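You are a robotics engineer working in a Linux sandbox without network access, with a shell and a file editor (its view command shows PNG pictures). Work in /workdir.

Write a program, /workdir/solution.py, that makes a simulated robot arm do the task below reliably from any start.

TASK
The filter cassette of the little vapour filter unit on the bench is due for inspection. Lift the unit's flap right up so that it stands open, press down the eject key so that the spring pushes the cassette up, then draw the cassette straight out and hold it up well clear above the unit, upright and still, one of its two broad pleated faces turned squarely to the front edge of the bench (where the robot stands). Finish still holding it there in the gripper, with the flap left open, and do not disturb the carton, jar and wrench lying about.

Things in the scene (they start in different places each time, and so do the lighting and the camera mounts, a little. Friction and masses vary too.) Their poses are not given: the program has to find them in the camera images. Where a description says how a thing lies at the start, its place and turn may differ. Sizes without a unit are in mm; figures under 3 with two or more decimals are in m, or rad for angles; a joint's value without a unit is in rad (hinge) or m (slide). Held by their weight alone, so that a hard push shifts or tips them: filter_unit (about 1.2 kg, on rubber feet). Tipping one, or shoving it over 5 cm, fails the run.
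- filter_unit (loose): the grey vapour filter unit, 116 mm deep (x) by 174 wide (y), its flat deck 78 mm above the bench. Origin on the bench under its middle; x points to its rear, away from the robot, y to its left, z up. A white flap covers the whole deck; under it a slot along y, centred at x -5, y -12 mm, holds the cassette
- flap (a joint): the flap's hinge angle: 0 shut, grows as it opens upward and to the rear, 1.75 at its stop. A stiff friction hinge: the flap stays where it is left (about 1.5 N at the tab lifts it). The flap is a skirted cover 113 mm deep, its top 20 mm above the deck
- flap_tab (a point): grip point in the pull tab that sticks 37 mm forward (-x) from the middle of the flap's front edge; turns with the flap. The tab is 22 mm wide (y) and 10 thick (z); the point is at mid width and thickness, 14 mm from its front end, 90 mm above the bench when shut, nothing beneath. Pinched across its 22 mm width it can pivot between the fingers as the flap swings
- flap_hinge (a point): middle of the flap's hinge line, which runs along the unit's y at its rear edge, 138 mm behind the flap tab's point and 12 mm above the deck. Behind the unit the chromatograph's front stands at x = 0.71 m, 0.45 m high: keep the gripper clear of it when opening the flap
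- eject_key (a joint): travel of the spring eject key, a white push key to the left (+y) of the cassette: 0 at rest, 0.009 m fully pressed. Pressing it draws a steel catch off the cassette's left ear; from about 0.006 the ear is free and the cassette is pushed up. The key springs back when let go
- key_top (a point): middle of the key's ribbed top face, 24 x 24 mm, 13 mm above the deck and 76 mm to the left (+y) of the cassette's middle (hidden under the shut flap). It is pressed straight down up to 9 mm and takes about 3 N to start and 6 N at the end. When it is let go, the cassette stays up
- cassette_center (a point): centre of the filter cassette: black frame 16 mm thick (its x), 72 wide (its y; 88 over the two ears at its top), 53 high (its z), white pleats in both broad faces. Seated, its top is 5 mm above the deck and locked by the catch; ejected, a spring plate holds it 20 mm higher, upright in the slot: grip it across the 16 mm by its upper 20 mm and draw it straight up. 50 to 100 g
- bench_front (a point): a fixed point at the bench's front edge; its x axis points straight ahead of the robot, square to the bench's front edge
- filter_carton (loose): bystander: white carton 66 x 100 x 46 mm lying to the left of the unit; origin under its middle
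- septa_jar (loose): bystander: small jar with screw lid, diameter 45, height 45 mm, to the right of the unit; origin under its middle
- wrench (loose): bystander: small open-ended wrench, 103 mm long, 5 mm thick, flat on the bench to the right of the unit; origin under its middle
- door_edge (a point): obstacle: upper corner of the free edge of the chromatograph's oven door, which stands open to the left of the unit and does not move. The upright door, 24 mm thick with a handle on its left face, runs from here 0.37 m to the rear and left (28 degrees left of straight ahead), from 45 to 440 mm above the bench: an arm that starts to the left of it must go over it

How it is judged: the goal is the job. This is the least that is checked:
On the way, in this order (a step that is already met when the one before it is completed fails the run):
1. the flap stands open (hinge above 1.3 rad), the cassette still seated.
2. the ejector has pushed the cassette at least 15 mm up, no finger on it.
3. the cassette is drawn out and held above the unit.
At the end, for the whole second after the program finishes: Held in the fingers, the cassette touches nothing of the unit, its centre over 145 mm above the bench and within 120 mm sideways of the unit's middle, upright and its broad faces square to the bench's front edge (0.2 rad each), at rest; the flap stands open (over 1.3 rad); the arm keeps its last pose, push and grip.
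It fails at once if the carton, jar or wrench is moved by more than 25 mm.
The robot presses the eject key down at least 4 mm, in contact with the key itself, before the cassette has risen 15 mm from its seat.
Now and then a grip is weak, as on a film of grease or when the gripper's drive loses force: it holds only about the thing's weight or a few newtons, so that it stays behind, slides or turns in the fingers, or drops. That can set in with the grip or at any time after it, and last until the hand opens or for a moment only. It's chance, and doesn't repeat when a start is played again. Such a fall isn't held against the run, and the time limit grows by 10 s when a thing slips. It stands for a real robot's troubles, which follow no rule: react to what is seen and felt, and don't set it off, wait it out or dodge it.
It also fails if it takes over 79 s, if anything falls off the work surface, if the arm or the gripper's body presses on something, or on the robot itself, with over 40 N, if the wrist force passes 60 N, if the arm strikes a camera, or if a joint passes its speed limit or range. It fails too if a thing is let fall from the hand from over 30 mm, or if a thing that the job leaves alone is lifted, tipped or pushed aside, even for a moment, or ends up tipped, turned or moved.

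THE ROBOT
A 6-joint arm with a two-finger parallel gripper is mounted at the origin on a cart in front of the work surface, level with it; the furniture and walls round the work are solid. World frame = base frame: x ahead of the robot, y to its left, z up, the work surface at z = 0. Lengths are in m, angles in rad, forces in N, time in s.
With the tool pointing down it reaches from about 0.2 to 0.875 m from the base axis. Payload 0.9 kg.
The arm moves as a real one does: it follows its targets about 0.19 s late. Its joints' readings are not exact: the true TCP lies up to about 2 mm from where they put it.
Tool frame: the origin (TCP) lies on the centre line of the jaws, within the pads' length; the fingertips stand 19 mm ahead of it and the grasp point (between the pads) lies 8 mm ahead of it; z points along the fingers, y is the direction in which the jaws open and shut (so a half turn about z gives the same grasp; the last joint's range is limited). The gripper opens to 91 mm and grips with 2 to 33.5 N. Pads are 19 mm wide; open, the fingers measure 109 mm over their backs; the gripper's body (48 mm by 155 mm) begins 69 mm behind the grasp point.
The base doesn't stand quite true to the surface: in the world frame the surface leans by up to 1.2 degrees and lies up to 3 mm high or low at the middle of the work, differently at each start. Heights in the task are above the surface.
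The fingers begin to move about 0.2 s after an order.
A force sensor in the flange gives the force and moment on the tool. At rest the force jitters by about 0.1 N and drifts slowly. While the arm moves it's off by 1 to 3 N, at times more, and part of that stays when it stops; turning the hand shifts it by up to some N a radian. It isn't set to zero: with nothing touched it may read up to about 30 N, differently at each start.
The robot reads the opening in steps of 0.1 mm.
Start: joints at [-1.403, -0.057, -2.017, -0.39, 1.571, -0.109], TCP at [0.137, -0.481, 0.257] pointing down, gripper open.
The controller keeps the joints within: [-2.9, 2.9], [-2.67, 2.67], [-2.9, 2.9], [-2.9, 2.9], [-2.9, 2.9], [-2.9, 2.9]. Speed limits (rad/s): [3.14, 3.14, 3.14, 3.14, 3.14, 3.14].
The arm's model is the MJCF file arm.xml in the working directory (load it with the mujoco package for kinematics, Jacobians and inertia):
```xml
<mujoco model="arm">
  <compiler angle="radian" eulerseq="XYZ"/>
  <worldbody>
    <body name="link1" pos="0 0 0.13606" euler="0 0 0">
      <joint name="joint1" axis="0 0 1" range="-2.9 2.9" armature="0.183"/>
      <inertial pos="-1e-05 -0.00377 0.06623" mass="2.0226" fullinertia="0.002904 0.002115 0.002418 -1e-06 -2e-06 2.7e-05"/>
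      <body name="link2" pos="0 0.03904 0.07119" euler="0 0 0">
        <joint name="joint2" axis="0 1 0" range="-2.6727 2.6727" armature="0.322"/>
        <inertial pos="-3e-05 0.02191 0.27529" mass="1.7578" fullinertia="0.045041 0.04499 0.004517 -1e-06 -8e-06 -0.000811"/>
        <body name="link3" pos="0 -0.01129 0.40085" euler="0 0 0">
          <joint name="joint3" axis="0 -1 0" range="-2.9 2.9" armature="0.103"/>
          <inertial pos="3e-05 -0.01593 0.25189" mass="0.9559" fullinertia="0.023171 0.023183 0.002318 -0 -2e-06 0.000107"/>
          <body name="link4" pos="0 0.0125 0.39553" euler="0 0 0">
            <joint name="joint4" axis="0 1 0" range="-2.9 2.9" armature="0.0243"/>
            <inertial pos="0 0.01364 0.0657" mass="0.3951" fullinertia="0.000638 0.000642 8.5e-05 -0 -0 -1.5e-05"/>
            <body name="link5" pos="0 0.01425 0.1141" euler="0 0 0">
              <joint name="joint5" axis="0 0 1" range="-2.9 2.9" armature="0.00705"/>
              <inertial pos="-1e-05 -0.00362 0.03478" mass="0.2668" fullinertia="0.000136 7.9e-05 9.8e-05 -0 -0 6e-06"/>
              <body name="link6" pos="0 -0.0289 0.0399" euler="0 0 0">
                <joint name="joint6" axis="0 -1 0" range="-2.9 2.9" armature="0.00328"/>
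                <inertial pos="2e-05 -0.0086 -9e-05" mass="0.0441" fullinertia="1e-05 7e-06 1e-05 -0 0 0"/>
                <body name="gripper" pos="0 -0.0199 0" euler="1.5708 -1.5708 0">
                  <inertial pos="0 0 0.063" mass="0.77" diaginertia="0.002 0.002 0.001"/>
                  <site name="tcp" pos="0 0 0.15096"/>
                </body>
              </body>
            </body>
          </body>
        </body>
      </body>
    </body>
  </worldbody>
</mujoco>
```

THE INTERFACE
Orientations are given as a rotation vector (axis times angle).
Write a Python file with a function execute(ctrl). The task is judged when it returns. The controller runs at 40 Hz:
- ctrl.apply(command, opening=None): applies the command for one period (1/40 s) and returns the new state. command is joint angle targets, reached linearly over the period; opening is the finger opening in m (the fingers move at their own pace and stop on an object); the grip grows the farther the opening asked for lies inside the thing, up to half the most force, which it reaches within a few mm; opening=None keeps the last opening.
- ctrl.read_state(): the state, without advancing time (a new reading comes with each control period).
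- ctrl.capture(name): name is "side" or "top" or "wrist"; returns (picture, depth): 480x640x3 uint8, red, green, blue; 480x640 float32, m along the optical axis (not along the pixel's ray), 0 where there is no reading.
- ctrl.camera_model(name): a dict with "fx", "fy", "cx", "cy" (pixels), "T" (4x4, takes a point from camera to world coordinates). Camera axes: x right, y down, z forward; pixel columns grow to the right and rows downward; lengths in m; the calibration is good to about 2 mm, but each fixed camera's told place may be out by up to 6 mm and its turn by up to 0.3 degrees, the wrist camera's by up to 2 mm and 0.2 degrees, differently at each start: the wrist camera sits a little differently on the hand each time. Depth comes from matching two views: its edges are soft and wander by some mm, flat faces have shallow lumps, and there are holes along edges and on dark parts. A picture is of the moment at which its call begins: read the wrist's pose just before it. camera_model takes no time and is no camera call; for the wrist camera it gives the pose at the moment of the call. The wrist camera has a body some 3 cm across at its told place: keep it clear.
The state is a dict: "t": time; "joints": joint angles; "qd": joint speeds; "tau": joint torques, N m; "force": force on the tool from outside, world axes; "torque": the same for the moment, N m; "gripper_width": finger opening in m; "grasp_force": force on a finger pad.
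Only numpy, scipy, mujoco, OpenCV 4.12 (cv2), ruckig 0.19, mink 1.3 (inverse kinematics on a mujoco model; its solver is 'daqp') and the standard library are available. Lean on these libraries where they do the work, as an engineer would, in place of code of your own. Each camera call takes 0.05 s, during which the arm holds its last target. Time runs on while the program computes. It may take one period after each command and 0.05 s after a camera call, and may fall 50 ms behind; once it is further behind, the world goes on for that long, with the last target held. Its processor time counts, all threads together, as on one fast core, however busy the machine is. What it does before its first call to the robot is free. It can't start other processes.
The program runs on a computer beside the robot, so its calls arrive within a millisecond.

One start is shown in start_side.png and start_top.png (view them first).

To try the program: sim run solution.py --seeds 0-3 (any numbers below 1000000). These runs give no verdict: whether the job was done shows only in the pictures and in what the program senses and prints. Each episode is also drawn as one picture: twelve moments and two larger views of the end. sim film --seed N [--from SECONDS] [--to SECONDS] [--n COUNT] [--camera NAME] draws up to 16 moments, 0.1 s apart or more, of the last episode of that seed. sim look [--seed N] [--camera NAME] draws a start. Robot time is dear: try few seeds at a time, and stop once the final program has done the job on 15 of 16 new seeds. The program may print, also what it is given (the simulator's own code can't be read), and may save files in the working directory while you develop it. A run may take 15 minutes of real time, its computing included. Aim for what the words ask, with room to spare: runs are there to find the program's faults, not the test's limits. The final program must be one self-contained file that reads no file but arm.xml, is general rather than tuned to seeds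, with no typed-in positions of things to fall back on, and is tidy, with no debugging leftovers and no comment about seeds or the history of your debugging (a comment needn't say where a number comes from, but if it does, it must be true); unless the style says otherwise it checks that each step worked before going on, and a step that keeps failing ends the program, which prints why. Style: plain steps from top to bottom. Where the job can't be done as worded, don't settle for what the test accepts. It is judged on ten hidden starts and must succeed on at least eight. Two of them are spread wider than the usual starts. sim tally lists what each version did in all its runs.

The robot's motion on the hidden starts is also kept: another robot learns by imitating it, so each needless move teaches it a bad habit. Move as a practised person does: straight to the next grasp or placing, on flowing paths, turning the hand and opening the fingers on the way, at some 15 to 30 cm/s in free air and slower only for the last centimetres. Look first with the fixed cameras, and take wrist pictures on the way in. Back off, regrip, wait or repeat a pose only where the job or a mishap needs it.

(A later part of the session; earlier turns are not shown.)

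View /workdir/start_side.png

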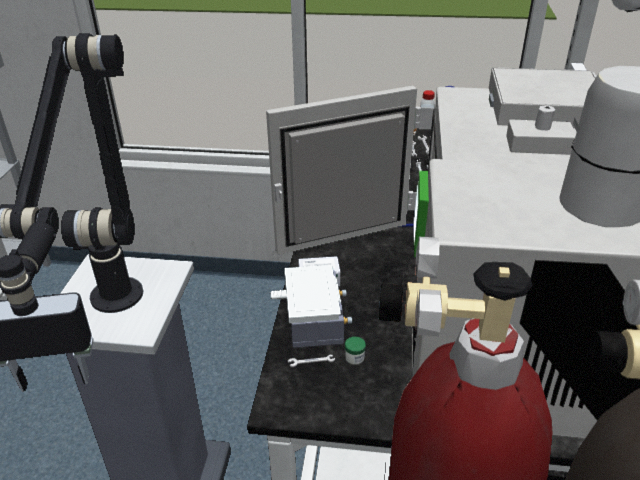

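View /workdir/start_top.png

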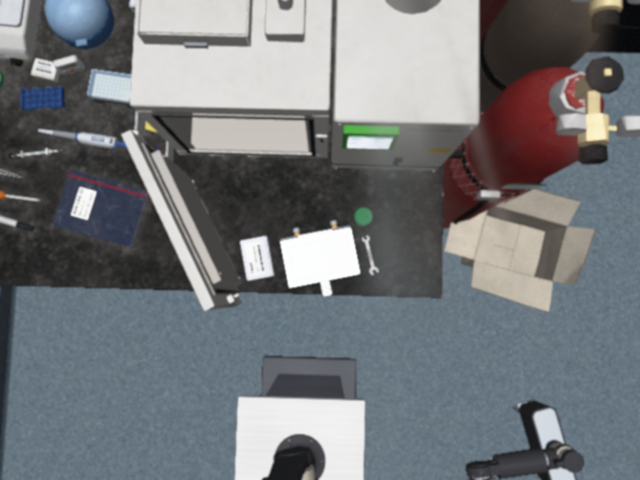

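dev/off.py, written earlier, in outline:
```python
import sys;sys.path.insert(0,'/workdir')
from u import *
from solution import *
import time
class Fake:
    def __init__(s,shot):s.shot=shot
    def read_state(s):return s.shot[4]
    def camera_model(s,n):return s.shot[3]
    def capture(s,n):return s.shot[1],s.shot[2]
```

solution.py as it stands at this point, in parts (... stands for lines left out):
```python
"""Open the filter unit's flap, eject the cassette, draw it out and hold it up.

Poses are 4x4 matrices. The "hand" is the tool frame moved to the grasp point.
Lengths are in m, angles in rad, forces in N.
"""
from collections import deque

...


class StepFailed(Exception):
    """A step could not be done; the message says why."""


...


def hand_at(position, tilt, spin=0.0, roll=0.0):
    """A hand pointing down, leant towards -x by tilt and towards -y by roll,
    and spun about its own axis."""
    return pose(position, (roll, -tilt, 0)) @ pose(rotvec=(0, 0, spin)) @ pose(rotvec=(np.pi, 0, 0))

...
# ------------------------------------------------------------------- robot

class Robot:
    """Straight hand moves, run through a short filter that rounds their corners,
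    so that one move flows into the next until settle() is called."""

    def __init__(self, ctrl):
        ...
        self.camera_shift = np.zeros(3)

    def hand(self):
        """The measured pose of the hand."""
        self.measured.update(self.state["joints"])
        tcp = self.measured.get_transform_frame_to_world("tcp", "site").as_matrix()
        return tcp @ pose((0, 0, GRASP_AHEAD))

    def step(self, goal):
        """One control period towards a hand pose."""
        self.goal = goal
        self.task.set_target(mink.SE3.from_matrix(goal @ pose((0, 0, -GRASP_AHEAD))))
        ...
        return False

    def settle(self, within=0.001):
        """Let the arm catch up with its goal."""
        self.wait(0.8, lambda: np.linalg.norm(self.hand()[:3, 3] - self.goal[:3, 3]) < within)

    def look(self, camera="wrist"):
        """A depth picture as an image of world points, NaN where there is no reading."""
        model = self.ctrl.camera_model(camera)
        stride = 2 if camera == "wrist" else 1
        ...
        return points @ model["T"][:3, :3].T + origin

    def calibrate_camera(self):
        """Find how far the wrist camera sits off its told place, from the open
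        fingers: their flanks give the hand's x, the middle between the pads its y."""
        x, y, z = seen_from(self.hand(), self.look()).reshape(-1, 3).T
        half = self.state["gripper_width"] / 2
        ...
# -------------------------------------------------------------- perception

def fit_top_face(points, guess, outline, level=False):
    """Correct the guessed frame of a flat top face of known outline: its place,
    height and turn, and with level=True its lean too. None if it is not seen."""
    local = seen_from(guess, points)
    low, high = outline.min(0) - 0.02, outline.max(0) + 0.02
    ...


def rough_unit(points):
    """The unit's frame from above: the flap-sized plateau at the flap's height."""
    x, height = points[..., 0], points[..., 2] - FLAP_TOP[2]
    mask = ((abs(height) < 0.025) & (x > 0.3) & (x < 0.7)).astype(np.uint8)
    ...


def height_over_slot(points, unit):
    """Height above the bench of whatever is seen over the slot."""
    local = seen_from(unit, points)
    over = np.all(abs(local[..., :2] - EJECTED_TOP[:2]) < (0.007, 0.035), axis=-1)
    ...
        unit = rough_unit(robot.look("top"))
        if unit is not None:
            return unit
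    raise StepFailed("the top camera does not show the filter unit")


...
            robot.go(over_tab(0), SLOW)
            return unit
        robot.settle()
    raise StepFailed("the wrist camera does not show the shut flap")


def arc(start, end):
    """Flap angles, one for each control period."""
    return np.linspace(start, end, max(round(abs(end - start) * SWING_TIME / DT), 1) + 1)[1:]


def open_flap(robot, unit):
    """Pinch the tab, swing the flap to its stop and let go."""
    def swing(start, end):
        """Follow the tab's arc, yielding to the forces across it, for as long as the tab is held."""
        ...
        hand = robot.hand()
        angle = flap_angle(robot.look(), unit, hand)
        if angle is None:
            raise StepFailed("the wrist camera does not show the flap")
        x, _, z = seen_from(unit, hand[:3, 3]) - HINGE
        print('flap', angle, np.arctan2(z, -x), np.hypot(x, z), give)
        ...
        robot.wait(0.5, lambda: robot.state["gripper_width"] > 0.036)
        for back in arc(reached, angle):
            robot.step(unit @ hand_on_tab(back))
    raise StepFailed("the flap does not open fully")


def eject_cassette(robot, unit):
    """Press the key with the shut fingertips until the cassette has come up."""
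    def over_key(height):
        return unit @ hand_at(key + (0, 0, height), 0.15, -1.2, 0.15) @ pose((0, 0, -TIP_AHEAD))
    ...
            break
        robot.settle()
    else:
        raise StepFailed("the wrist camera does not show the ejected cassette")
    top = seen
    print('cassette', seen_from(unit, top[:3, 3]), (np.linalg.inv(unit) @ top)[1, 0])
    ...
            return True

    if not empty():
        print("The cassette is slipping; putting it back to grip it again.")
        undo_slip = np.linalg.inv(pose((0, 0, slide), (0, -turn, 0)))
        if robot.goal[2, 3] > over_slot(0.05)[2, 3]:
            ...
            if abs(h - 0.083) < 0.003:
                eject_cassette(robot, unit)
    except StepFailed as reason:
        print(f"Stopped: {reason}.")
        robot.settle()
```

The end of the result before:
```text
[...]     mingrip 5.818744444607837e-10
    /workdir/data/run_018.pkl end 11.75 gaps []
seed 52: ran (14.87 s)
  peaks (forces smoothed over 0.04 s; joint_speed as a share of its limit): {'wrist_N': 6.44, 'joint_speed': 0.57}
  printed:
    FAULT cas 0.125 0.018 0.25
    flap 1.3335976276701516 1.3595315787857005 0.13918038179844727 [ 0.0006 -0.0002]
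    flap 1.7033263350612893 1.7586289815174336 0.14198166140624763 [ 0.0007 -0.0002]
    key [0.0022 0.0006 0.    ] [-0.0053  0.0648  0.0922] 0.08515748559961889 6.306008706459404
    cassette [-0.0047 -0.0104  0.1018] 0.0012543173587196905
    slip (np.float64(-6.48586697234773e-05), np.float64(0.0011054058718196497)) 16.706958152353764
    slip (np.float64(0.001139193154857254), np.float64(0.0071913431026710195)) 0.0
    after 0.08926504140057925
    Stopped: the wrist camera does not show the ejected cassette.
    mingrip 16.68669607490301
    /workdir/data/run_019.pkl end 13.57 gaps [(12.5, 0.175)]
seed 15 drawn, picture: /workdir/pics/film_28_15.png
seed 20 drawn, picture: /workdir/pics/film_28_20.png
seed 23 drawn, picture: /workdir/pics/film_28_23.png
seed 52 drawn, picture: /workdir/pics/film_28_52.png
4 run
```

```bash
cd /workdir; rm data/run_021.pkl; python - <<'E'
import pickle,cv2,numpy as np
ims=[]
for f in (19,20):
    shots,log,units=pickle.load(open('/workdir/data/run_%03d.pkl'%f,'rb'))
    i=[k for k,s in enumerate(shots) if s[0]=='side'][0]
    ims.append(np.hstack([shots[i-2][1][...,::-1],cv2.resize(shots[i][1][200:440,180:500,::-1],(640,480))]))
cv2.imwrite('/workdir/pics/m.png',np.vstack(ims))
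E
sim film --seed 15 --from 10.8 --to 12.6 --n 12 --camera wrist
```

View /workdir/pics/m.png

View /workdir/pics/film_28_15.png

```text
picture: /workdir/pics/part_0_15.png
```

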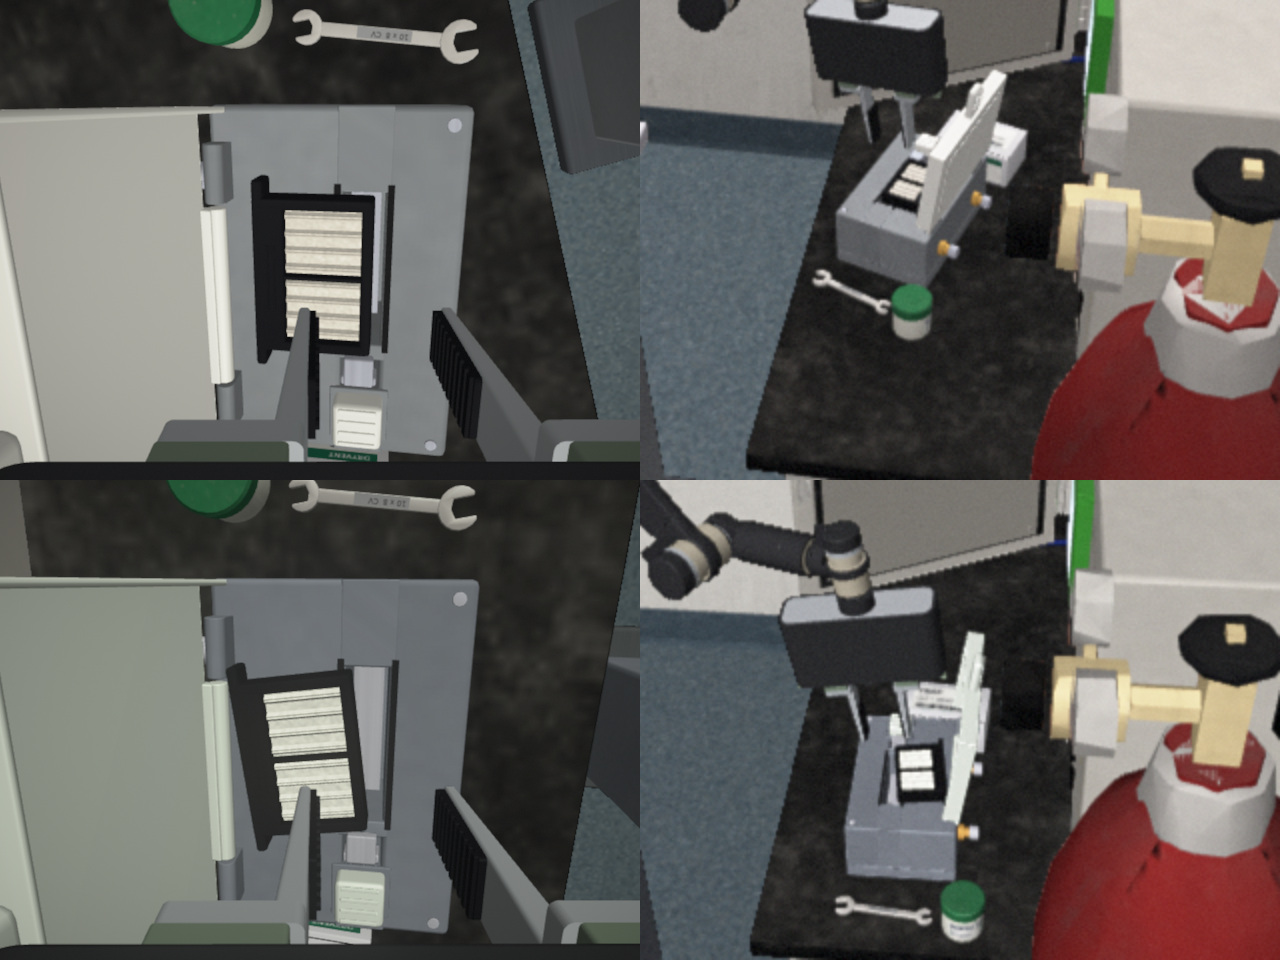

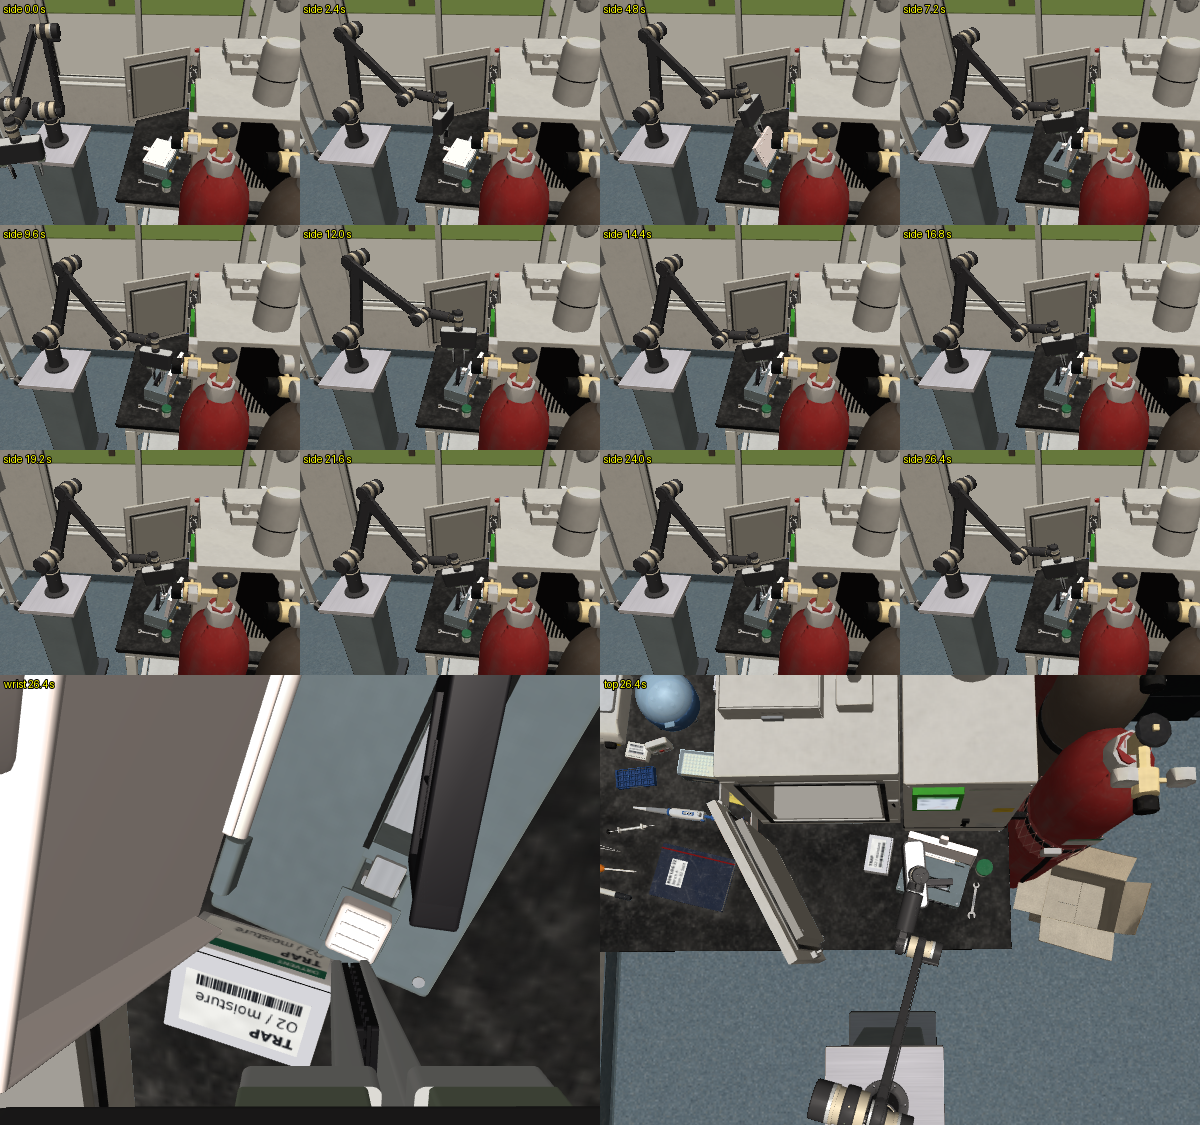

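```bash
cd /workdir; cat > solution.py <<'E'
"""Open the filter unit's flap, eject the cassette, draw it out and hold it up.

Poses are 4x4 matrices. The "hand" is the tool frame moved to the grasp point.
Lengths are in m, angles in rad, forces in N.
"""
from collections import deque

import cv2
import mink
import mujoco
import numpy as np
from numpy.linalg import inv, norm
from scipy.optimize import least_squares
from scipy.spatial.transform import Rotation

# The robot and its surroundings.
DT = 1 / 40
GRASP_AHEAD = 0.008                    # grasp point ahead of the TCP
TIP_AHEAD = 0.011                      # fingertips ahead of the grasp point
PAD_WIDTH = 0.019
BODY_LENGTH = 0.155                    # gripper's body, along the jaws' travel
FREE, NEAR, SLOW = 0.28, 0.15, 0.08    # hand speeds, m/s
TURN_RATE = 1.8                        # rad/s
CHROMATOGRAPH_X = 0.71

# The unit, in its own frame.
DECK = 0.078
FLAP_TOP = np.array([0, 0, 0.098])
HINGE = np.array([0.060, 0, 0.090])
FLAP_RADIUS, TAB_RADIUS = 0.115, 0.138
FLAP_STOP = 1.75
OPEN_SKIRT = np.array([0.068, 0, 0.205])   # near edge of the open flap's front skirt
KEY_TOP = np.array([-0.005, 0.064, 0.091])
EJECTED_TOP = np.array([-0.005, -0.012, 0.103])
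SEATED_TOP = 0.083
CASSETTE = np.array([0.016, 0.072, 0.053])
EARS = np.array([0.016, 0.088, 0.005])

# Outlines of top faces, anticlockwise from above.
FLAP_OUTLINE = 1e-3 * np.array([[58, 87], [-55, 87], [-55, 11], [-92, 11],
                                [-92, -11], [-55, -11], [-55, -87], [58, -87]])
KEY_OUTLINE = 1e-3 * np.array([[12, 12], [-12, 12], [-12, -12], [12, -12]])
CASSETTE_OUTLINE = 1e-3 * np.array([[8, 44], [-8, 44], [-8, -44], [8, -44]])

# How the job is done.
TAB_OPENING, TAB_PINCH = 0.044, 0.02178    # a light pinch lets the tab pivot
SWING_RATE = 1.1                           # rad/s of the flap
FLAP_WIDE_OPEN = 1.66                      # leaves room for the gripper's body over the slot
KEY_STROKE = 0.008
CASSETTE_OPENING, CASSETTE_GRIP = 0.038, 0.010
FIRM_GRIP = 8.0
GRIP_DEPTH = 0.009                         # grasp point below the cassette's top
DRAW_LEAN = 0.07                           # within the slot's play; keeps the body off the flap
SHOW_HEIGHT = 0.19                         # of the cassette's centre
TRIES = 4


class StepFailed(Exception):
    """A step could not be done; the message says why."""


# ---------------------------------------------------------------- geometry

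def pose(position=(0, 0, 0), rotvec=(0, 0, 0)):
    result = np.eye(4)
    result[:3, :3] = Rotation.from_rotvec(rotvec).as_matrix()
    result[:3, 3] = position
    return result


def seen_from(frame, points):
    """Points in the coordinates of a frame."""
    return (points - frame[:3, 3]) @ frame[:3, :3]


def drawn_back(hand, distance):
    """A hand pose moved back along its fingers."""
    return hand @ pose((0, 0, -distance))


def hand_at(position, tilt=0.0, spin=0.0, roll=0.0):
    """A hand pointing down, leant towards -x by tilt and towards -y by roll,
    and spun about its own axis. Unspun, its jaws close along y."""
    return pose(position, (roll, -tilt, 0)) @ pose(rotvec=(0, 0, spin)) @ pose(rotvec=(np.pi, 0, 0))


def radial(angle):
    """The direction from the hinge to the tab at a flap angle."""
    return np.array([-np.cos(angle), 0, np.sin(angle)])


def hand_on_tab(angle, sideways=0.0, outward=0.0):
    """The hand on the tab. It leans back as the flap rises, which keeps the
    wrist camera clear of the chromatograph."""
    return hand_at(HINGE + (0, sideways, 0) + (TAB_RADIUS + outward) * radial(angle), 0.3 * angle)


def arc(start, end):
    """Flap angles, one for each control period."""
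    periods = max(round(abs(end - start) / SWING_RATE / DT), 1)
    return np.linspace(start, end, periods + 1)[1:]


# ------------------------------------------------------------------- robot

class Robot:
    """Straight hand moves, run through a short filter that rounds their corners,
    so that each move flows into the next unless the program waits."""

    def __init__(self, ctrl):
        model = mujoco.MjModel.from_xml_path("arm.xml")
        self.planned = mink.Configuration(model)
        self.measured = mink.Configuration(model)
        self.task = mink.FrameTask("tcp", "site", position_cost=1.0, orientation_cost=0.3)
        self.limits = [mink.ConfigurationLimit(model)]
        window = np.hanning(14)[1:-1]
        self.weights = window / window.sum()
        self.ctrl = ctrl
        self.state = ctrl.read_state()
        self.planned.update(self.state["joints"])
        self.queue = deque([self.planned.q] * len(window), maxlen=len(window))
        self.goal = self.hand()
        self.opening = None
        self.camera_shift = np.zeros(3)

    @property
    def grip(self):
        return self.state["grasp_force"]

    @property
    def width(self):
        return self.state["gripper_width"]

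    @property
    def force(self):
        return self.state["force"]

    def hand(self):
        """The measured pose of the hand."""
        self.measured.update(self.state["joints"])
        tcp = self.measured.get_transform_frame_to_world("tcp", "site").as_matrix()
        return drawn_back(tcp, -GRASP_AHEAD)

    def step(self, goal):
        """One control period towards a hand pose."""
        self.goal = goal
        self.task.set_target(mink.SE3.from_matrix(drawn_back(goal, GRASP_AHEAD)))
        for _ in range(2):
            rate = mink.solve_ik(self.planned, [self.task], DT, "daqp", 1e-6, limits=self.limits)
            self.planned.integrate_inplace(rate, DT)
        self.queue.append(self.planned.q)
        self.state = self.ctrl.apply(self.weights @ np.array(self.queue), self.opening)

    def go(self, goal, speed, until=None):
        """Move straight to a hand pose, or until until() holds."""
        start = self.goal
        shift = goal[:3, 3] - start[:3, 3]
        turn = Rotation.from_matrix(goal[:3, :3] @ start[:3, :3].T).as_rotvec()
        duration = max(norm(shift) / speed, norm(turn) / TURN_RATE, DT)
        for share in np.linspace(0, 1, round(duration / DT) + 1)[1:]:
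            if until and until():
                return
            between = pose(rotvec=share * turn) @ start
            between[:3, 3] = start[:3, 3] + share * shift
            self.step(between)

    def wait(self, seconds, until=None):
        """Keep the goal for a time, or until until() holds."""
        for _ in range(round(seconds / DT)):
            if until and until():
                return
            self.step(self.goal)

    def settle(self, within=0.001):
        """Let the arm catch up with its goal."""
        self.wait(0.8, lambda: norm(self.hand()[:3, 3] - self.goal[:3, 3]) < within)

    def look(self, camera="wrist"):
        """A depth picture as an image of world points, NaN where there is no reading."""
        model = self.ctrl.camera_model(camera)
        stride = 2 if camera == "wrist" else 1
        depth = self.ctrl.capture(camera)[1][::stride, ::stride]
        depth = np.where(depth > 0, depth, np.nan)
        row, column = np.indices(depth.shape) * stride
        points = np.dstack([(column - model["cx"]) / model["fx"] * depth,
                            (row - model["cy"]) / model["fy"] * depth, depth])
        origin = model["T"][:3, 3]
        if camera == "wrist":
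            origin = origin + self.hand()[:3, :3] @ self.camera_shift
        return points @ model["T"][:3, :3].T + origin

    def calibrate_camera(self):
        """Find how far the wrist camera sits off its told place, from the open
        fingers: their flanks give the hand's x, the middle between the pads its y."""
        x, y, z = seen_from(self.hand(), self.look()).reshape(-1, 3).T
        half = self.width / 2
        flanks = x[(abs(x - PAD_WIDTH / 2) < 0.007) & (abs(abs(y) - half - 0.0065) < 0.003)
                   & (abs(z + 0.035) < 0.015)]
        pads = [y[(abs(x) < 0.005) & (abs(y - side) < 0.005) & (abs(z + 0.016) < 0.010)]
                for side in (-half, half)]
        if len(flanks) > 30:
            self.camera_shift[0] = PAD_WIDTH / 2 - np.median(flanks)
        if min(map(len, pads)) > 30:
            self.camera_shift[1] = -(np.median(pads[0]) + np.median(pads[1])) / 2


# -------------------------------------------------------------- perception

def rough_unit(points):
    """The unit's frame from above: the flap-sized plateau at the flap's height."""
    x, height = points[..., 0], points[..., 2] - FLAP_TOP[2]
    mask = ((abs(height) < 0.025) & (x > 0.3) & (x < CHROMATOGRAPH_X - 0.01)).astype(np.uint8)
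    mask = cv2.morphologyEx(mask, cv2.MORPH_CLOSE, np.ones((3, 3)))
    mask = cv2.morphologyEx(mask, cv2.MORPH_OPEN, np.ones((13, 13)))
    count, labels = cv2.connectedComponents(mask)
    for label in range(1, count):
        patch = points[(labels == label) & np.isfinite(x)]
        variances, axes = np.linalg.eigh(np.cov(patch[:, :2].T))
        if np.allclose(np.sqrt(12 * variances), (0.113, 0.174), atol=0.025):
            return pose(patch.mean(0) - FLAP_TOP, (0, 0, np.arctan(axes[1, 0] / axes[0, 0])))
    return None


def fit_outline(rim, outline):
    """The small shift and turn that lay an outline on rim points; None if it does not fit."""
    sides = np.roll(outline, -1, axis=0) - outline
    lengths = norm(sides, axis=1)
    outward = sides[:, ::-1] * (1, -1) / lengths[:, None]

    def misfit(unknowns):
        x, y, turn, inset = unknowns       # inset: the depth picture shrinks a face a little
        cos, sin = np.cos(turn), np.sin(turn)
        offset = ((rim - (x, y)) @ [[cos, -sin], [sin, cos]])[:, None] - outline
        along = np.clip((offset * sides).sum(-1) / lengths ** 2, 0, 1)
        nearest = norm(offset - along[..., None] * sides, axis=-1).argmin(1)
        gaps = (offset[np.arange(len(rim)), nearest] * outward[nearest]).sum(-1)
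        return np.r_[gaps + inset, 0.1 * x, 0.1 * y, 0.01 * turn, inset]

    fit = least_squares(misfit, np.zeros(4), loss="soft_l1", f_scale=0.001,
                        x_scale=[0.01, 0.01, 0.1, 0.002], ftol=1e-4, max_nfev=25)
    if np.median(abs(fit.fun)) > 0.002:
        return None
    return pose((fit.x[0], fit.x[1], 0), (0, 0, fit.x[2]))


def fit_top_face(points, guess, outline, level=False):
    """Correct the guessed frame of a flat top face of known outline: its place,
    height and turn, and with level=True its lean too. None if it is not seen."""
    local = seen_from(guess, points)
    low, high = outline.min(0) - 0.02, outline.max(0) + 0.02
    around = np.all((local[..., :2] > low) & (local[..., :2] < high), axis=-1)
    face = local[around & (abs(local[..., 2]) < (0.018 if level else 0.006))]
    if len(face) < 100:
        return None
    if level:
        face = face[(abs(face[:, 0]) < 0.035) & (abs(face[:, 1]) < 0.065)]
        a, b, c = np.linalg.lstsq(np.c_[face[:, :2], np.ones(len(face))], face[:, 2], rcond=None)[0]
        frame = guess @ pose((0, 0, c), (b, -a, 0))
    else:
        frame = guess @ pose((0, 0, np.median(face[:, 2])))

    local = seen_from(frame, points)
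    mask = around & (local[..., 2] > (-0.008 if level else -0.003)) & (local[..., 2] < 0.004)
    mask = cv2.morphologyEx(mask.astype(np.uint8), cv2.MORPH_CLOSE, np.ones((3, 3)))
    contours = cv2.findContours(mask, cv2.RETR_EXTERNAL, cv2.CHAIN_APPROX_NONE)[0]
    if not contours:
        return None
    column, row = max(contours, key=cv2.contourArea)[:, 0].T
    hidden = (local[..., 2] > 0.008).astype(np.uint8)      # by the fingers or the picture's edge
    hidden[[0, -1]] = hidden[:, [0, -1]] = 1
    rim = local[row, column][cv2.dilate(hidden, np.ones((9, 9)))[row, column] == 0]
    rim = rim[abs(rim[:, 2]) < 0.01, :2]
    correction = fit_outline(rim, outline) if len(rim) > 30 else None
    return None if correction is None else frame @ correction


def flap_angle(points, unit, hand):
    """The hinge angle, from the bearing of the flap's plate and front skirt.
    None if the flap is not seen."""
    points = points.reshape(-1, 3)[::3]
    x, y, z = seen_from(hand, points).T
    on_hand = (abs(x) < 0.03) & (((abs(y) < 0.04) & (z < 0.04)) | (z < -0.05))
    local = seen_from(unit, points[~on_hand & (points[:, 0] < CHROMATOGRAPH_X - 0.012)]) - HINGE
    radius = np.hypot(local[:, 0], local[:, 2])
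    keep = (abs(local[:, 1]) < 0.075) & (radius > 0.075) & (radius < 0.12) & (local[:, 2] > -0.008)
    radius = radius[keep]
    on_plate = radius < FLAP_RADIUS - 0.005                 # the plate lies 6 mm above the hinge
    angles = np.arctan2(local[keep, 2], -local[keep, 0]) - np.where(on_plate, 0.006 / radius, 0)
    angles = angles[angles < FLAP_STOP + 0.15]
    if len(angles) < 60:
        return None
    return angles[abs(angles - np.quantile(angles, 0.5, method="nearest")) < 0.12].mean()


def height_over_slot(points, unit):
    """Height above the bench of whatever is seen over the slot."""
    local = seen_from(unit, points)
    over = np.all(abs(local[..., :2] - EJECTED_TOP[:2]) < (0.007, 0.035), axis=-1)
    heights = local[over & (local[..., 2] < 0.125), 2]
    return np.median(heights) if len(heights) > 30 else 0.0


def slip_in_hand(points, hand):
    """(slide, turn) of the cassette in the fingers, read off the part of its top
    that sticks out under the camera. None if it is not there."""
    x, y, z = seen_from(hand, points).reshape(-1, 3).T
    on_top = (x > 0.016) & (x < 0.036) & (abs(y) < 0.005) & (abs(z) < 0.025)
    if on_top.sum() < 50:
        return None
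    x, z = x[on_top], z[on_top]
    height, slope = least_squares(lambda line: line[0] + line[1] * x - z, [np.median(z), 0],
                                  loss="soft_l1", f_scale=0.001).x
    return height + GRIP_DEPTH, np.arctan(slope)


def gaps_to_cassette(cassette, points):
    """Signed distances of points from the surface of a cassette at a pose."""
    def to_box(local, size):
        beyond = abs(local) - size / 2
        return norm(np.maximum(beyond, 0), axis=-1) + np.minimum(beyond.max(-1), 0)

    local = seen_from(cassette, points)
    return np.minimum(to_box(local, CASSETTE), to_box(local - (0, 0, (CASSETTE[2] - EARS[2]) / 2), EARS))


def fit_cassette(points, guesses):
    """The cassette's pose that lays its surface best on the points; None if none does."""
    points = points[::len(points) // 600 + 1]

    def refine(guess):
        def misfit(change):
            return np.r_[gaps_to_cassette(guess @ pose(change[:3], change[3:]), points), 0.002 * change]

        fit = least_squares(misfit, np.zeros(6), loss="soft_l1", f_scale=0.001,
                            x_scale=[0.005] * 3 + [0.15] * 3, ftol=1e-4, max_nfev=30)
        return np.mean(abs(fit.fun)), guess @ pose(fit.x[:3], fit.x[3:])

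    error, cassette = min(map(refine, guesses), key=lambda result: result[0])
    return cassette if error < 0.002 else None


def cassette_on_deck(points, unit):
    """The pose, in the unit's frame, of a cassette that stands or lies on the deck
    or sticks out of the slot. None if there is none."""
    local = seen_from(unit, points)
    x, y, z = local.transpose(2, 0, 1)
    key_and_catch = (abs(x - KEY_TOP[0]) < 0.016) & (y > 0.024) & (z < np.where(y > 0.048, 0.095, 0.09))
    hinge_and_flap = x > np.where(z < 0.1, 0.052, 0.046 + 0.16 * (z - 0.06))
    mask = (x > -0.09) & (abs(y) < 0.085) & (z > 0.0865) & (z < 0.16) & ~key_and_catch & ~hinge_and_flap
    closed = cv2.morphologyEx(mask.astype(np.uint8), cv2.MORPH_CLOSE, np.ones((5, 5)))
    _, labels, stats, _ = cv2.connectedComponentsWithStats(closed)
    if mask.sum() < 200:
        return None
    blob = local[mask & (labels == 1 + stats[1:, cv2.CC_STAT_AREA].argmax())]

    middle, sizes, degrees = cv2.minAreaRect(blob[:, :2].astype(np.float32))
    heading = np.radians(degrees) + (np.pi / 2 if sizes[0] > sizes[1] else 0)
    if min(sizes) < 0.035:      # on edge, perhaps rolled in its own plane
        turns = [pose(rotvec=(roll, 0, 0)) for roll in np.linspace(-0.9, 0.9, 7)]
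    else:                       # on a broad face, its top at either end
        turns = [pose(rotvec=(0, pitch, 0)) for pitch in (-np.pi / 2, np.pi / 2)]
    top = np.percentile(blob[:, 2], 97)
    return fit_cassette(blob, [pose((*middle, top - abs(turn[2, :3]) @ CASSETTE / 2), (0, 0, heading)) @ turn
                               for turn in turns])


# ------------------------------------------------------------------- steps

def find_unit(robot):
    """The unit's frame as the top camera sees it."""
    for _ in range(TRIES):
        unit = rough_unit(robot.look("top"))
        if unit is not None:
            return unit
    raise StepFailed("the top camera does not show the filter unit")


def reach_tab(robot, unit):
    """Bring the open fingers round the tab. Returns the unit's frame as the
    wrist camera sees it on the way."""
    def over_tab(height, right=0.0):
        return unit @ pose((0, -right, height)) @ hand_on_tab(0)

    robot.opening = TAB_OPENING
    robot.go(over_tab(0.095, 0.025), FREE)      # from the right, away from the oven door
    robot.go(over_tab(0.05, 0.008), NEAR)
    for _ in range(TRIES):
        top = fit_top_face(robot.look(), unit @ pose(FLAP_TOP), FLAP_OUTLINE, level=True)
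        if top is not None:
            unit = top @ pose(-FLAP_TOP)
            robot.go(over_tab(0.025), NEAR)
            robot.go(over_tab(0), SLOW)
            return unit
        robot.settle()
    raise StepFailed("the wrist camera does not show the shut flap")


def open_flap(robot, unit):
    """Pinch the tab, swing the flap to its stop and let go."""
    def tab_held():
        return robot.grip > 0.3

    def swing(start, end):
        """Follow the tab's arc while the tab is held, yielding to forces across the arc."""
        for angle in arc(start, end):
            force = unit[:3, :3].T @ (robot.force - free_force)
            across = np.array([force[1], force @ radial(angle - 0.3)])   # the arm trails its goal
            give[:] = np.clip(give + 0.0012 * across * DT, -0.007, 0.007)
            robot.step(unit @ hand_on_tab(angle, *(give + 0.0003 * across)))
            if not tab_held():
                break
        return angle

    def see_flap():
        """The flap's angle, and by how much the hand is ahead of it."""
        for _ in range(TRIES):
            angle = flap_angle(robot.look(), unit, robot.hand())
            if angle is not None:
                x, _, z = seen_from(unit, robot.hand()[:3, 3]) - HINGE
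                return angle, np.arctan2(z, -x) - angle
            robot.wait(0.1)
        raise StepFailed("the wrist camera does not show the flap")

    flap = 0.0
    for _ in range(TRIES):
        robot.settle(0.010)
        robot.opening = TAB_PINCH
        robot.wait(0.3)
        free_force, give = robot.force, np.zeros(2)
        robot.wait(0.6, lambda: robot.grip > 2.5)
        reached = swing(flap, max(flap, FLAP_STOP - 0.05))
        if tab_held():
            _, creep = see_flap()
            reached = swing(reached, FLAP_STOP + np.clip(creep, 0, 0.1))
        robot.wait(0.25)
        robot.opening = TAB_OPENING
        robot.wait(0.15)
        flap, _ = see_flap()
        if flap > FLAP_WIDE_OPEN:
            robot.wait(0.4, lambda: not tab_held())
            robot.go(unit @ hand_at((0.02, 0.012, 0.222), tilt=0.4, spin=-0.3, roll=0.04), FREE)
            return
        print(f"The flap stayed behind at {flap:.2f} rad; taking the tab again.")
        robot.wait(0.5, lambda: robot.width > 0.036)
        for angle in arc(reached, flap):
            robot.step(unit @ hand_on_tab(angle))
    raise StepFailed("the flap does not open fully")


def eject_cassette(robot, unit):
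    """Press the key with the shut fingertips until the cassette has come up."""
    def over_key(height):       # the hand leans away from the flap and the oven door
        return unit @ drawn_back(hand_at(key + (0, 0, height), tilt=0.15, spin=-1.2, roll=0.15), TIP_AHEAD)

    def tip_height():
        return seen_from(unit, drawn_back(robot.hand(), -TIP_AHEAD)[:3, 3])[2]

    def push():
        return robot.force[2] - free_force

    def touching():
        return robot.grip > 0.5 or push() > 3

    key = KEY_TOP
    robot.opening = 0.0
    robot.go(over_key(0.065), FREE)
    robot.go(over_key(0.02), NEAR)
    for _ in range(TRIES):
        seen = fit_top_face(robot.look(), unit @ pose(KEY_TOP), KEY_OUTLINE)
        if seen is not None:
            key = seen_from(unit, seen[:3, 3])
            robot.go(over_key(0.004), SLOW)
            free_force = robot.force[2]
            robot.go(over_key(-0.006), 0.035, touching)
            robot.wait(0.5, touching)
            if touching():
                key[2] = min(tip_height(), key[2] + 0.005)
            robot.go(over_key(-KEY_STROKE), SLOW)
            robot.wait(0.5, lambda: tip_height() < key[2] - KEY_STROKE + 0.001 or push() > 10)
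            for _ in range(TRIES):
                if height_over_slot(robot.look(), unit) > EJECTED_TOP[2] - 0.012:
                    robot.go(over_key(0.012), NEAR)
                    return
                if push() < 8:
                    robot.go(pose((0, 0, -0.0006)) @ robot.goal, SLOW)
                robot.wait(0.15)
        print("The key is not seen or the cassette has not come up; trying again.")
        robot.go(over_key(0.04), NEAR)
        robot.settle(0.005)
    raise StepFailed("the key does not eject the cassette")


def grip_cassette(robot, unit):
    """Grip the ejected cassette across its thickness, leaning it a little about its foot."""
    def over_cassette(height):
        foot = top @ hand_at((0.001, 0, -CASSETTE[2]), tilt=DRAW_LEAN, spin=-np.pi / 2)
        return drawn_back(foot, CASSETTE[2] - GRIP_DEPTH + height)

    top = unit @ pose(EJECTED_TOP)
    robot.opening = CASSETTE_OPENING
    robot.go(over_cassette(0.035), NEAR)
    for _ in range(TRIES):
        seen = fit_top_face(robot.look(), top, CASSETTE_OUTLINE)
        if seen is not None:
            top = seen
            robot.go(over_cassette(0), SLOW)
            robot.settle(0.008)
            robot.opening = CASSETTE_GRIP
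            robot.wait(0.9, lambda: robot.grip > FIRM_GRIP)
            return
        robot.settle()
    raise StepFailed("the wrist camera does not show the ejected cassette")


def draw_cassette(robot, unit):
    """Draw the gripped cassette out and hold it up. If it slips, it is put back
    as far as it is still in the fingers, and False is returned."""
    def over_slot(height):
        return unit @ pose((-0.002, 0, height)) @ inv(unit) @ gripped

    def empty():
        return robot.width < CASSETTE[0] - 0.003

    def see_slip():
        return None if empty() else slip_in_hand(robot.look(), robot.hand())

    def held(slip, most_slide):
        return slip is not None and robot.grip > FIRM_GRIP and slip[0] < most_slide and abs(slip[1]) < 0.08

    gripped = robot.goal
    shown = (unit @ pose((*EJECTED_TOP[:2], SHOW_HEIGHT + CASSETTE[2] / 2 - GRIP_DEPTH)))[:3, 3]
    robot.go(over_slot(0.04), SLOW, empty)
    slip = see_slip()
    if held(slip, 0.003):
        robot.go(over_slot(0.09), NEAR, empty)
        robot.go(hand_at(shown, spin=-np.pi / 2), NEAR, empty)
        robot.settle()
        slip = see_slip()
        if held(slip, 0.001):
            return True
        if held(slip, 0.008):       # it has slid a little: see whether it still does
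            robot.wait(0.2)
            before, slip = slip[0], see_slip()
            if held(slip, before + 0.0005):
                return True

    if slip is not None:
        print("The cassette is slipping; putting it back to grip it again.")
        undo_slip = inv(pose((0, 0, slip[0]), (0, -slip[1], 0)))
        if robot.goal[2, 3] > over_slot(0.05)[2, 3]:
            robot.go(over_slot(0.04) @ undo_slip, NEAR, empty)
            robot.settle(0.003)
        free_force = robot.force[2]
        robot.go(gripped @ undo_slip, 0.05, lambda: empty() or robot.force[2] - free_force > 8)
        robot.settle(0.002)
    return False


# ------------------------------------------------------------ after a slip

def grasp_for(cassette):
    """How to take a cassette that has fallen on the deck: the hand's pose in the
    unit's frame, the spin at which it shows the cassette, and the width gripped."""
    face, across, up, centre = cassette[:3].T
    if abs(face[0]) > 0.8 and abs(face[2]) < 0.35 and up[2] > 0.55:     # on edge
        point = centre + (0, 0, CASSETTE[2] / 2 / up[2] - GRIP_DEPTH)
        room = OPEN_SKIRT - point
        tilt = max(DRAW_LEAN, (BODY_LENGTH / 2 + 0.005 - room[0]) / room[2])
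        heading = pose(point, (0, 0, np.arctan(face[1] / face[0])))
        return heading @ hand_at((0, 0, 0), tilt, -np.pi / 2), -np.pi / 2, CASSETTE[0]
    if abs(across[1]) > 0.75 and abs(across[2]) < 0.3:                  # on a broad face
        # With its top to the rear, lean just enough to keep the camera off the flap.
        tilt = max(0.28, (centre[0] + 0.018) / 0.16) if up[0] > 0 else 0.65
        lowest = DECK + 0.002 + TIP_AHEAD * np.cos(tilt) + PAD_WIDTH / 2 * np.sin(tilt)
        hand = pose(centre, (0, 0, -np.arctan(across[0] / across[1]))) @ hand_at((0, 0, 0), tilt)
        return drawn_back(hand, max(lowest - centre[2], 0) / np.cos(tilt)), 0.0, CASSETTE[1]
    raise StepFailed("the cassette has fallen so that it cannot be turned upright in one grip")


def pick_up_fallen(robot, unit, cassette):
    """Take the cassette off the deck and hold it up. Returns whether it is held upright."""
    def lost():
        return robot.width < width - 0.003

    hand, spin, width = grasp_for(cassette)
    robot.opening = min(width + 0.022, 0.085)
    robot.go(unit @ drawn_back(hand, 0.05), NEAR)
    robot.go(unit @ hand, SLOW)
    robot.settle(0.002)
    robot.opening = width - 0.006
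    robot.wait(0.9, lambda: robot.grip > FIRM_GRIP)

    # The farther the hand must turn, the higher the arm has to hold it.
    in_hand = inv(hand) @ cassette
    turn = np.arctan2(in_hand[0, 2], -in_hand[2, 2])
    height = SHOW_HEIGHT + 0.02 + 0.34 * min(abs(turn) / 0.8, 1)
    shown = hand_at((unit @ (-0.03, 0, height, 1))[:3], spin=spin) @ pose(rotvec=(0, turn, 0))
    robot.go(unit @ drawn_back(hand, 0.07), SLOW, lost)
    robot.go(shown, FREE, lost)
    robot.settle()
    if lost():
        return False
    points = seen_from(robot.hand(), robot.look()).reshape(-1, 3)
    points = points[(gaps_to_cassette(in_hand, points) < 0.012) & (abs(points[:, 1]) < width / 2 - 0.002)]
    seen = fit_cassette(points, [in_hand]) if len(points) > 100 else None
    if seen is None:
        raise StepFailed("the wrist camera does not show how the cassette lies in the fingers")
    turn = np.arctan2(seen[0, 2], -seen[2, 2]) - turn
    if abs(turn) > 0.06:
        robot.go(shown @ pose(rotvec=(0, turn, 0)), NEAR)
        robot.settle()
    return not lost()


def take_again(robot, unit):
    """Look where the cassette has got to and take it from there. Returns whether it is held up."""
    robot.opening = CASSETTE_OPENING
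    robot.wait(0.4, lambda: robot.grip < 0.3)
    robot.go(unit @ hand_at((-0.015, 0.025, 0.19), tilt=0.15, spin=-np.pi / 2), NEAR)
    robot.settle(0.005)
    points = robot.look()
    cassette = cassette_on_deck(points, unit)
    if cassette is None:
        if abs(height_over_slot(points, unit) - SEATED_TOP) > 0.003:
            raise StepFailed("the cassette has fallen and is not to be seen on the unit")
        print("The cassette is seated again; ejecting it once more.")
        eject_cassette(robot, unit)
    elif norm((cassette @ (0, 0, CASSETTE[2] / 2, 1))[:3] - EJECTED_TOP) > 0.006 or cassette[2, 2] < 0.99:
        print("The cassette has fallen on the unit; picking it up.")
        return pick_up_fallen(robot, unit, cassette)
    print("The cassette stands in its slot; gripping it again.")
    grip_cassette(robot, unit)
    return draw_cassette(robot, unit)


def execute(ctrl):
    robot = Robot(ctrl)
    try:
        unit = find_unit(robot)
        robot.calibrate_camera()
        unit = reach_tab(robot, unit)
        open_flap(robot, unit)
        eject_cassette(robot, unit)
        grip_cassette(robot, unit)
        held = draw_cassette(robot, unit)
        for _ in range(TRIES):
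            held = held or take_again(robot, unit)
        if not held:
            raise StepFailed("the cassette keeps slipping out of the fingers")
        print("The cassette is held up above the unit.")
    except StepFailed as reason:
        print(f"Stopped: {reason}.")
        robot.settle()
E
cat > dev/l.py <<'E'
from off import *
for f in (7,8,9,19,20):
    shots,log,units=pickle.load(open('data/run_%03d.pkl'%f,'rb'));U=units[0]
    r0=rb(shots[1]);r0.calibrate_camera()
    if f<18:U=U@pose((r0.camera_shift[0]-.002,0,0))
    for i,s in enumerate(shots):
        if s[0]=='side':
            r=rb(shots[i-2]);r.camera_shift=r0.camera_shift;P=r.look();t=time.time();c=cassette_on_deck(P,U);t=time.time()-t
            print(f,round(t,2),None if c is None else ('c',c[:3,3],'face',c[:3,0],'up',c[:3,2]))
E
sed -i 's/^    error, cassette = min(map(refine, guesses)/    print([round(refine(g)[0]*1000,2) for g in guesses])\n&/' solution.py; python dev/l.py; sed -i '/print(\[round(refine/d' solution.py
```

```text
[np.float64(2.45), np.float64(2.38)]
7 0.05 None
[np.float64(3.79), np.float64(0.62), np.float64(0.62), np.float64(0.62), np.float64(0.62), np.float64(0.62), np.float64(0.62)]
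8 0.26 ('c', array([-0.0031, -0.0095,  0.0757]), 'face', array([ 0.9999, -0.0051, -0.0156]), 'up', array([ 0.0156, -0.0017,  0.9999]))
[np.float64(0.51), np.float64(0.51), np.float64(0.51), np.float64(0.51), np.float64(0.51), np.float64(0.51), np.float64(2.79)]
9 0.23 ('c', array([-0.0038, -0.0115,  0.0883]), 'face', array([ 0.9998, -0.0088, -0.0175]), 'up', array([0.0195, 0.4347, 0.9004]))
[np.float64(3.8), np.float64(3.4)]
9 0.1 None
[np.float64(3.55), np.float64(3.55), np.float64(3.03), np.float64(3.02), np.float64(3.01), np.float64(3.01), np.float64(3.01)]
9 0.35 None
[np.float64(3.19), np.float64(3.1)]
19 0.04 None
[np.float64(2.54), np.float64(2.5)]
20 0.04 None
```

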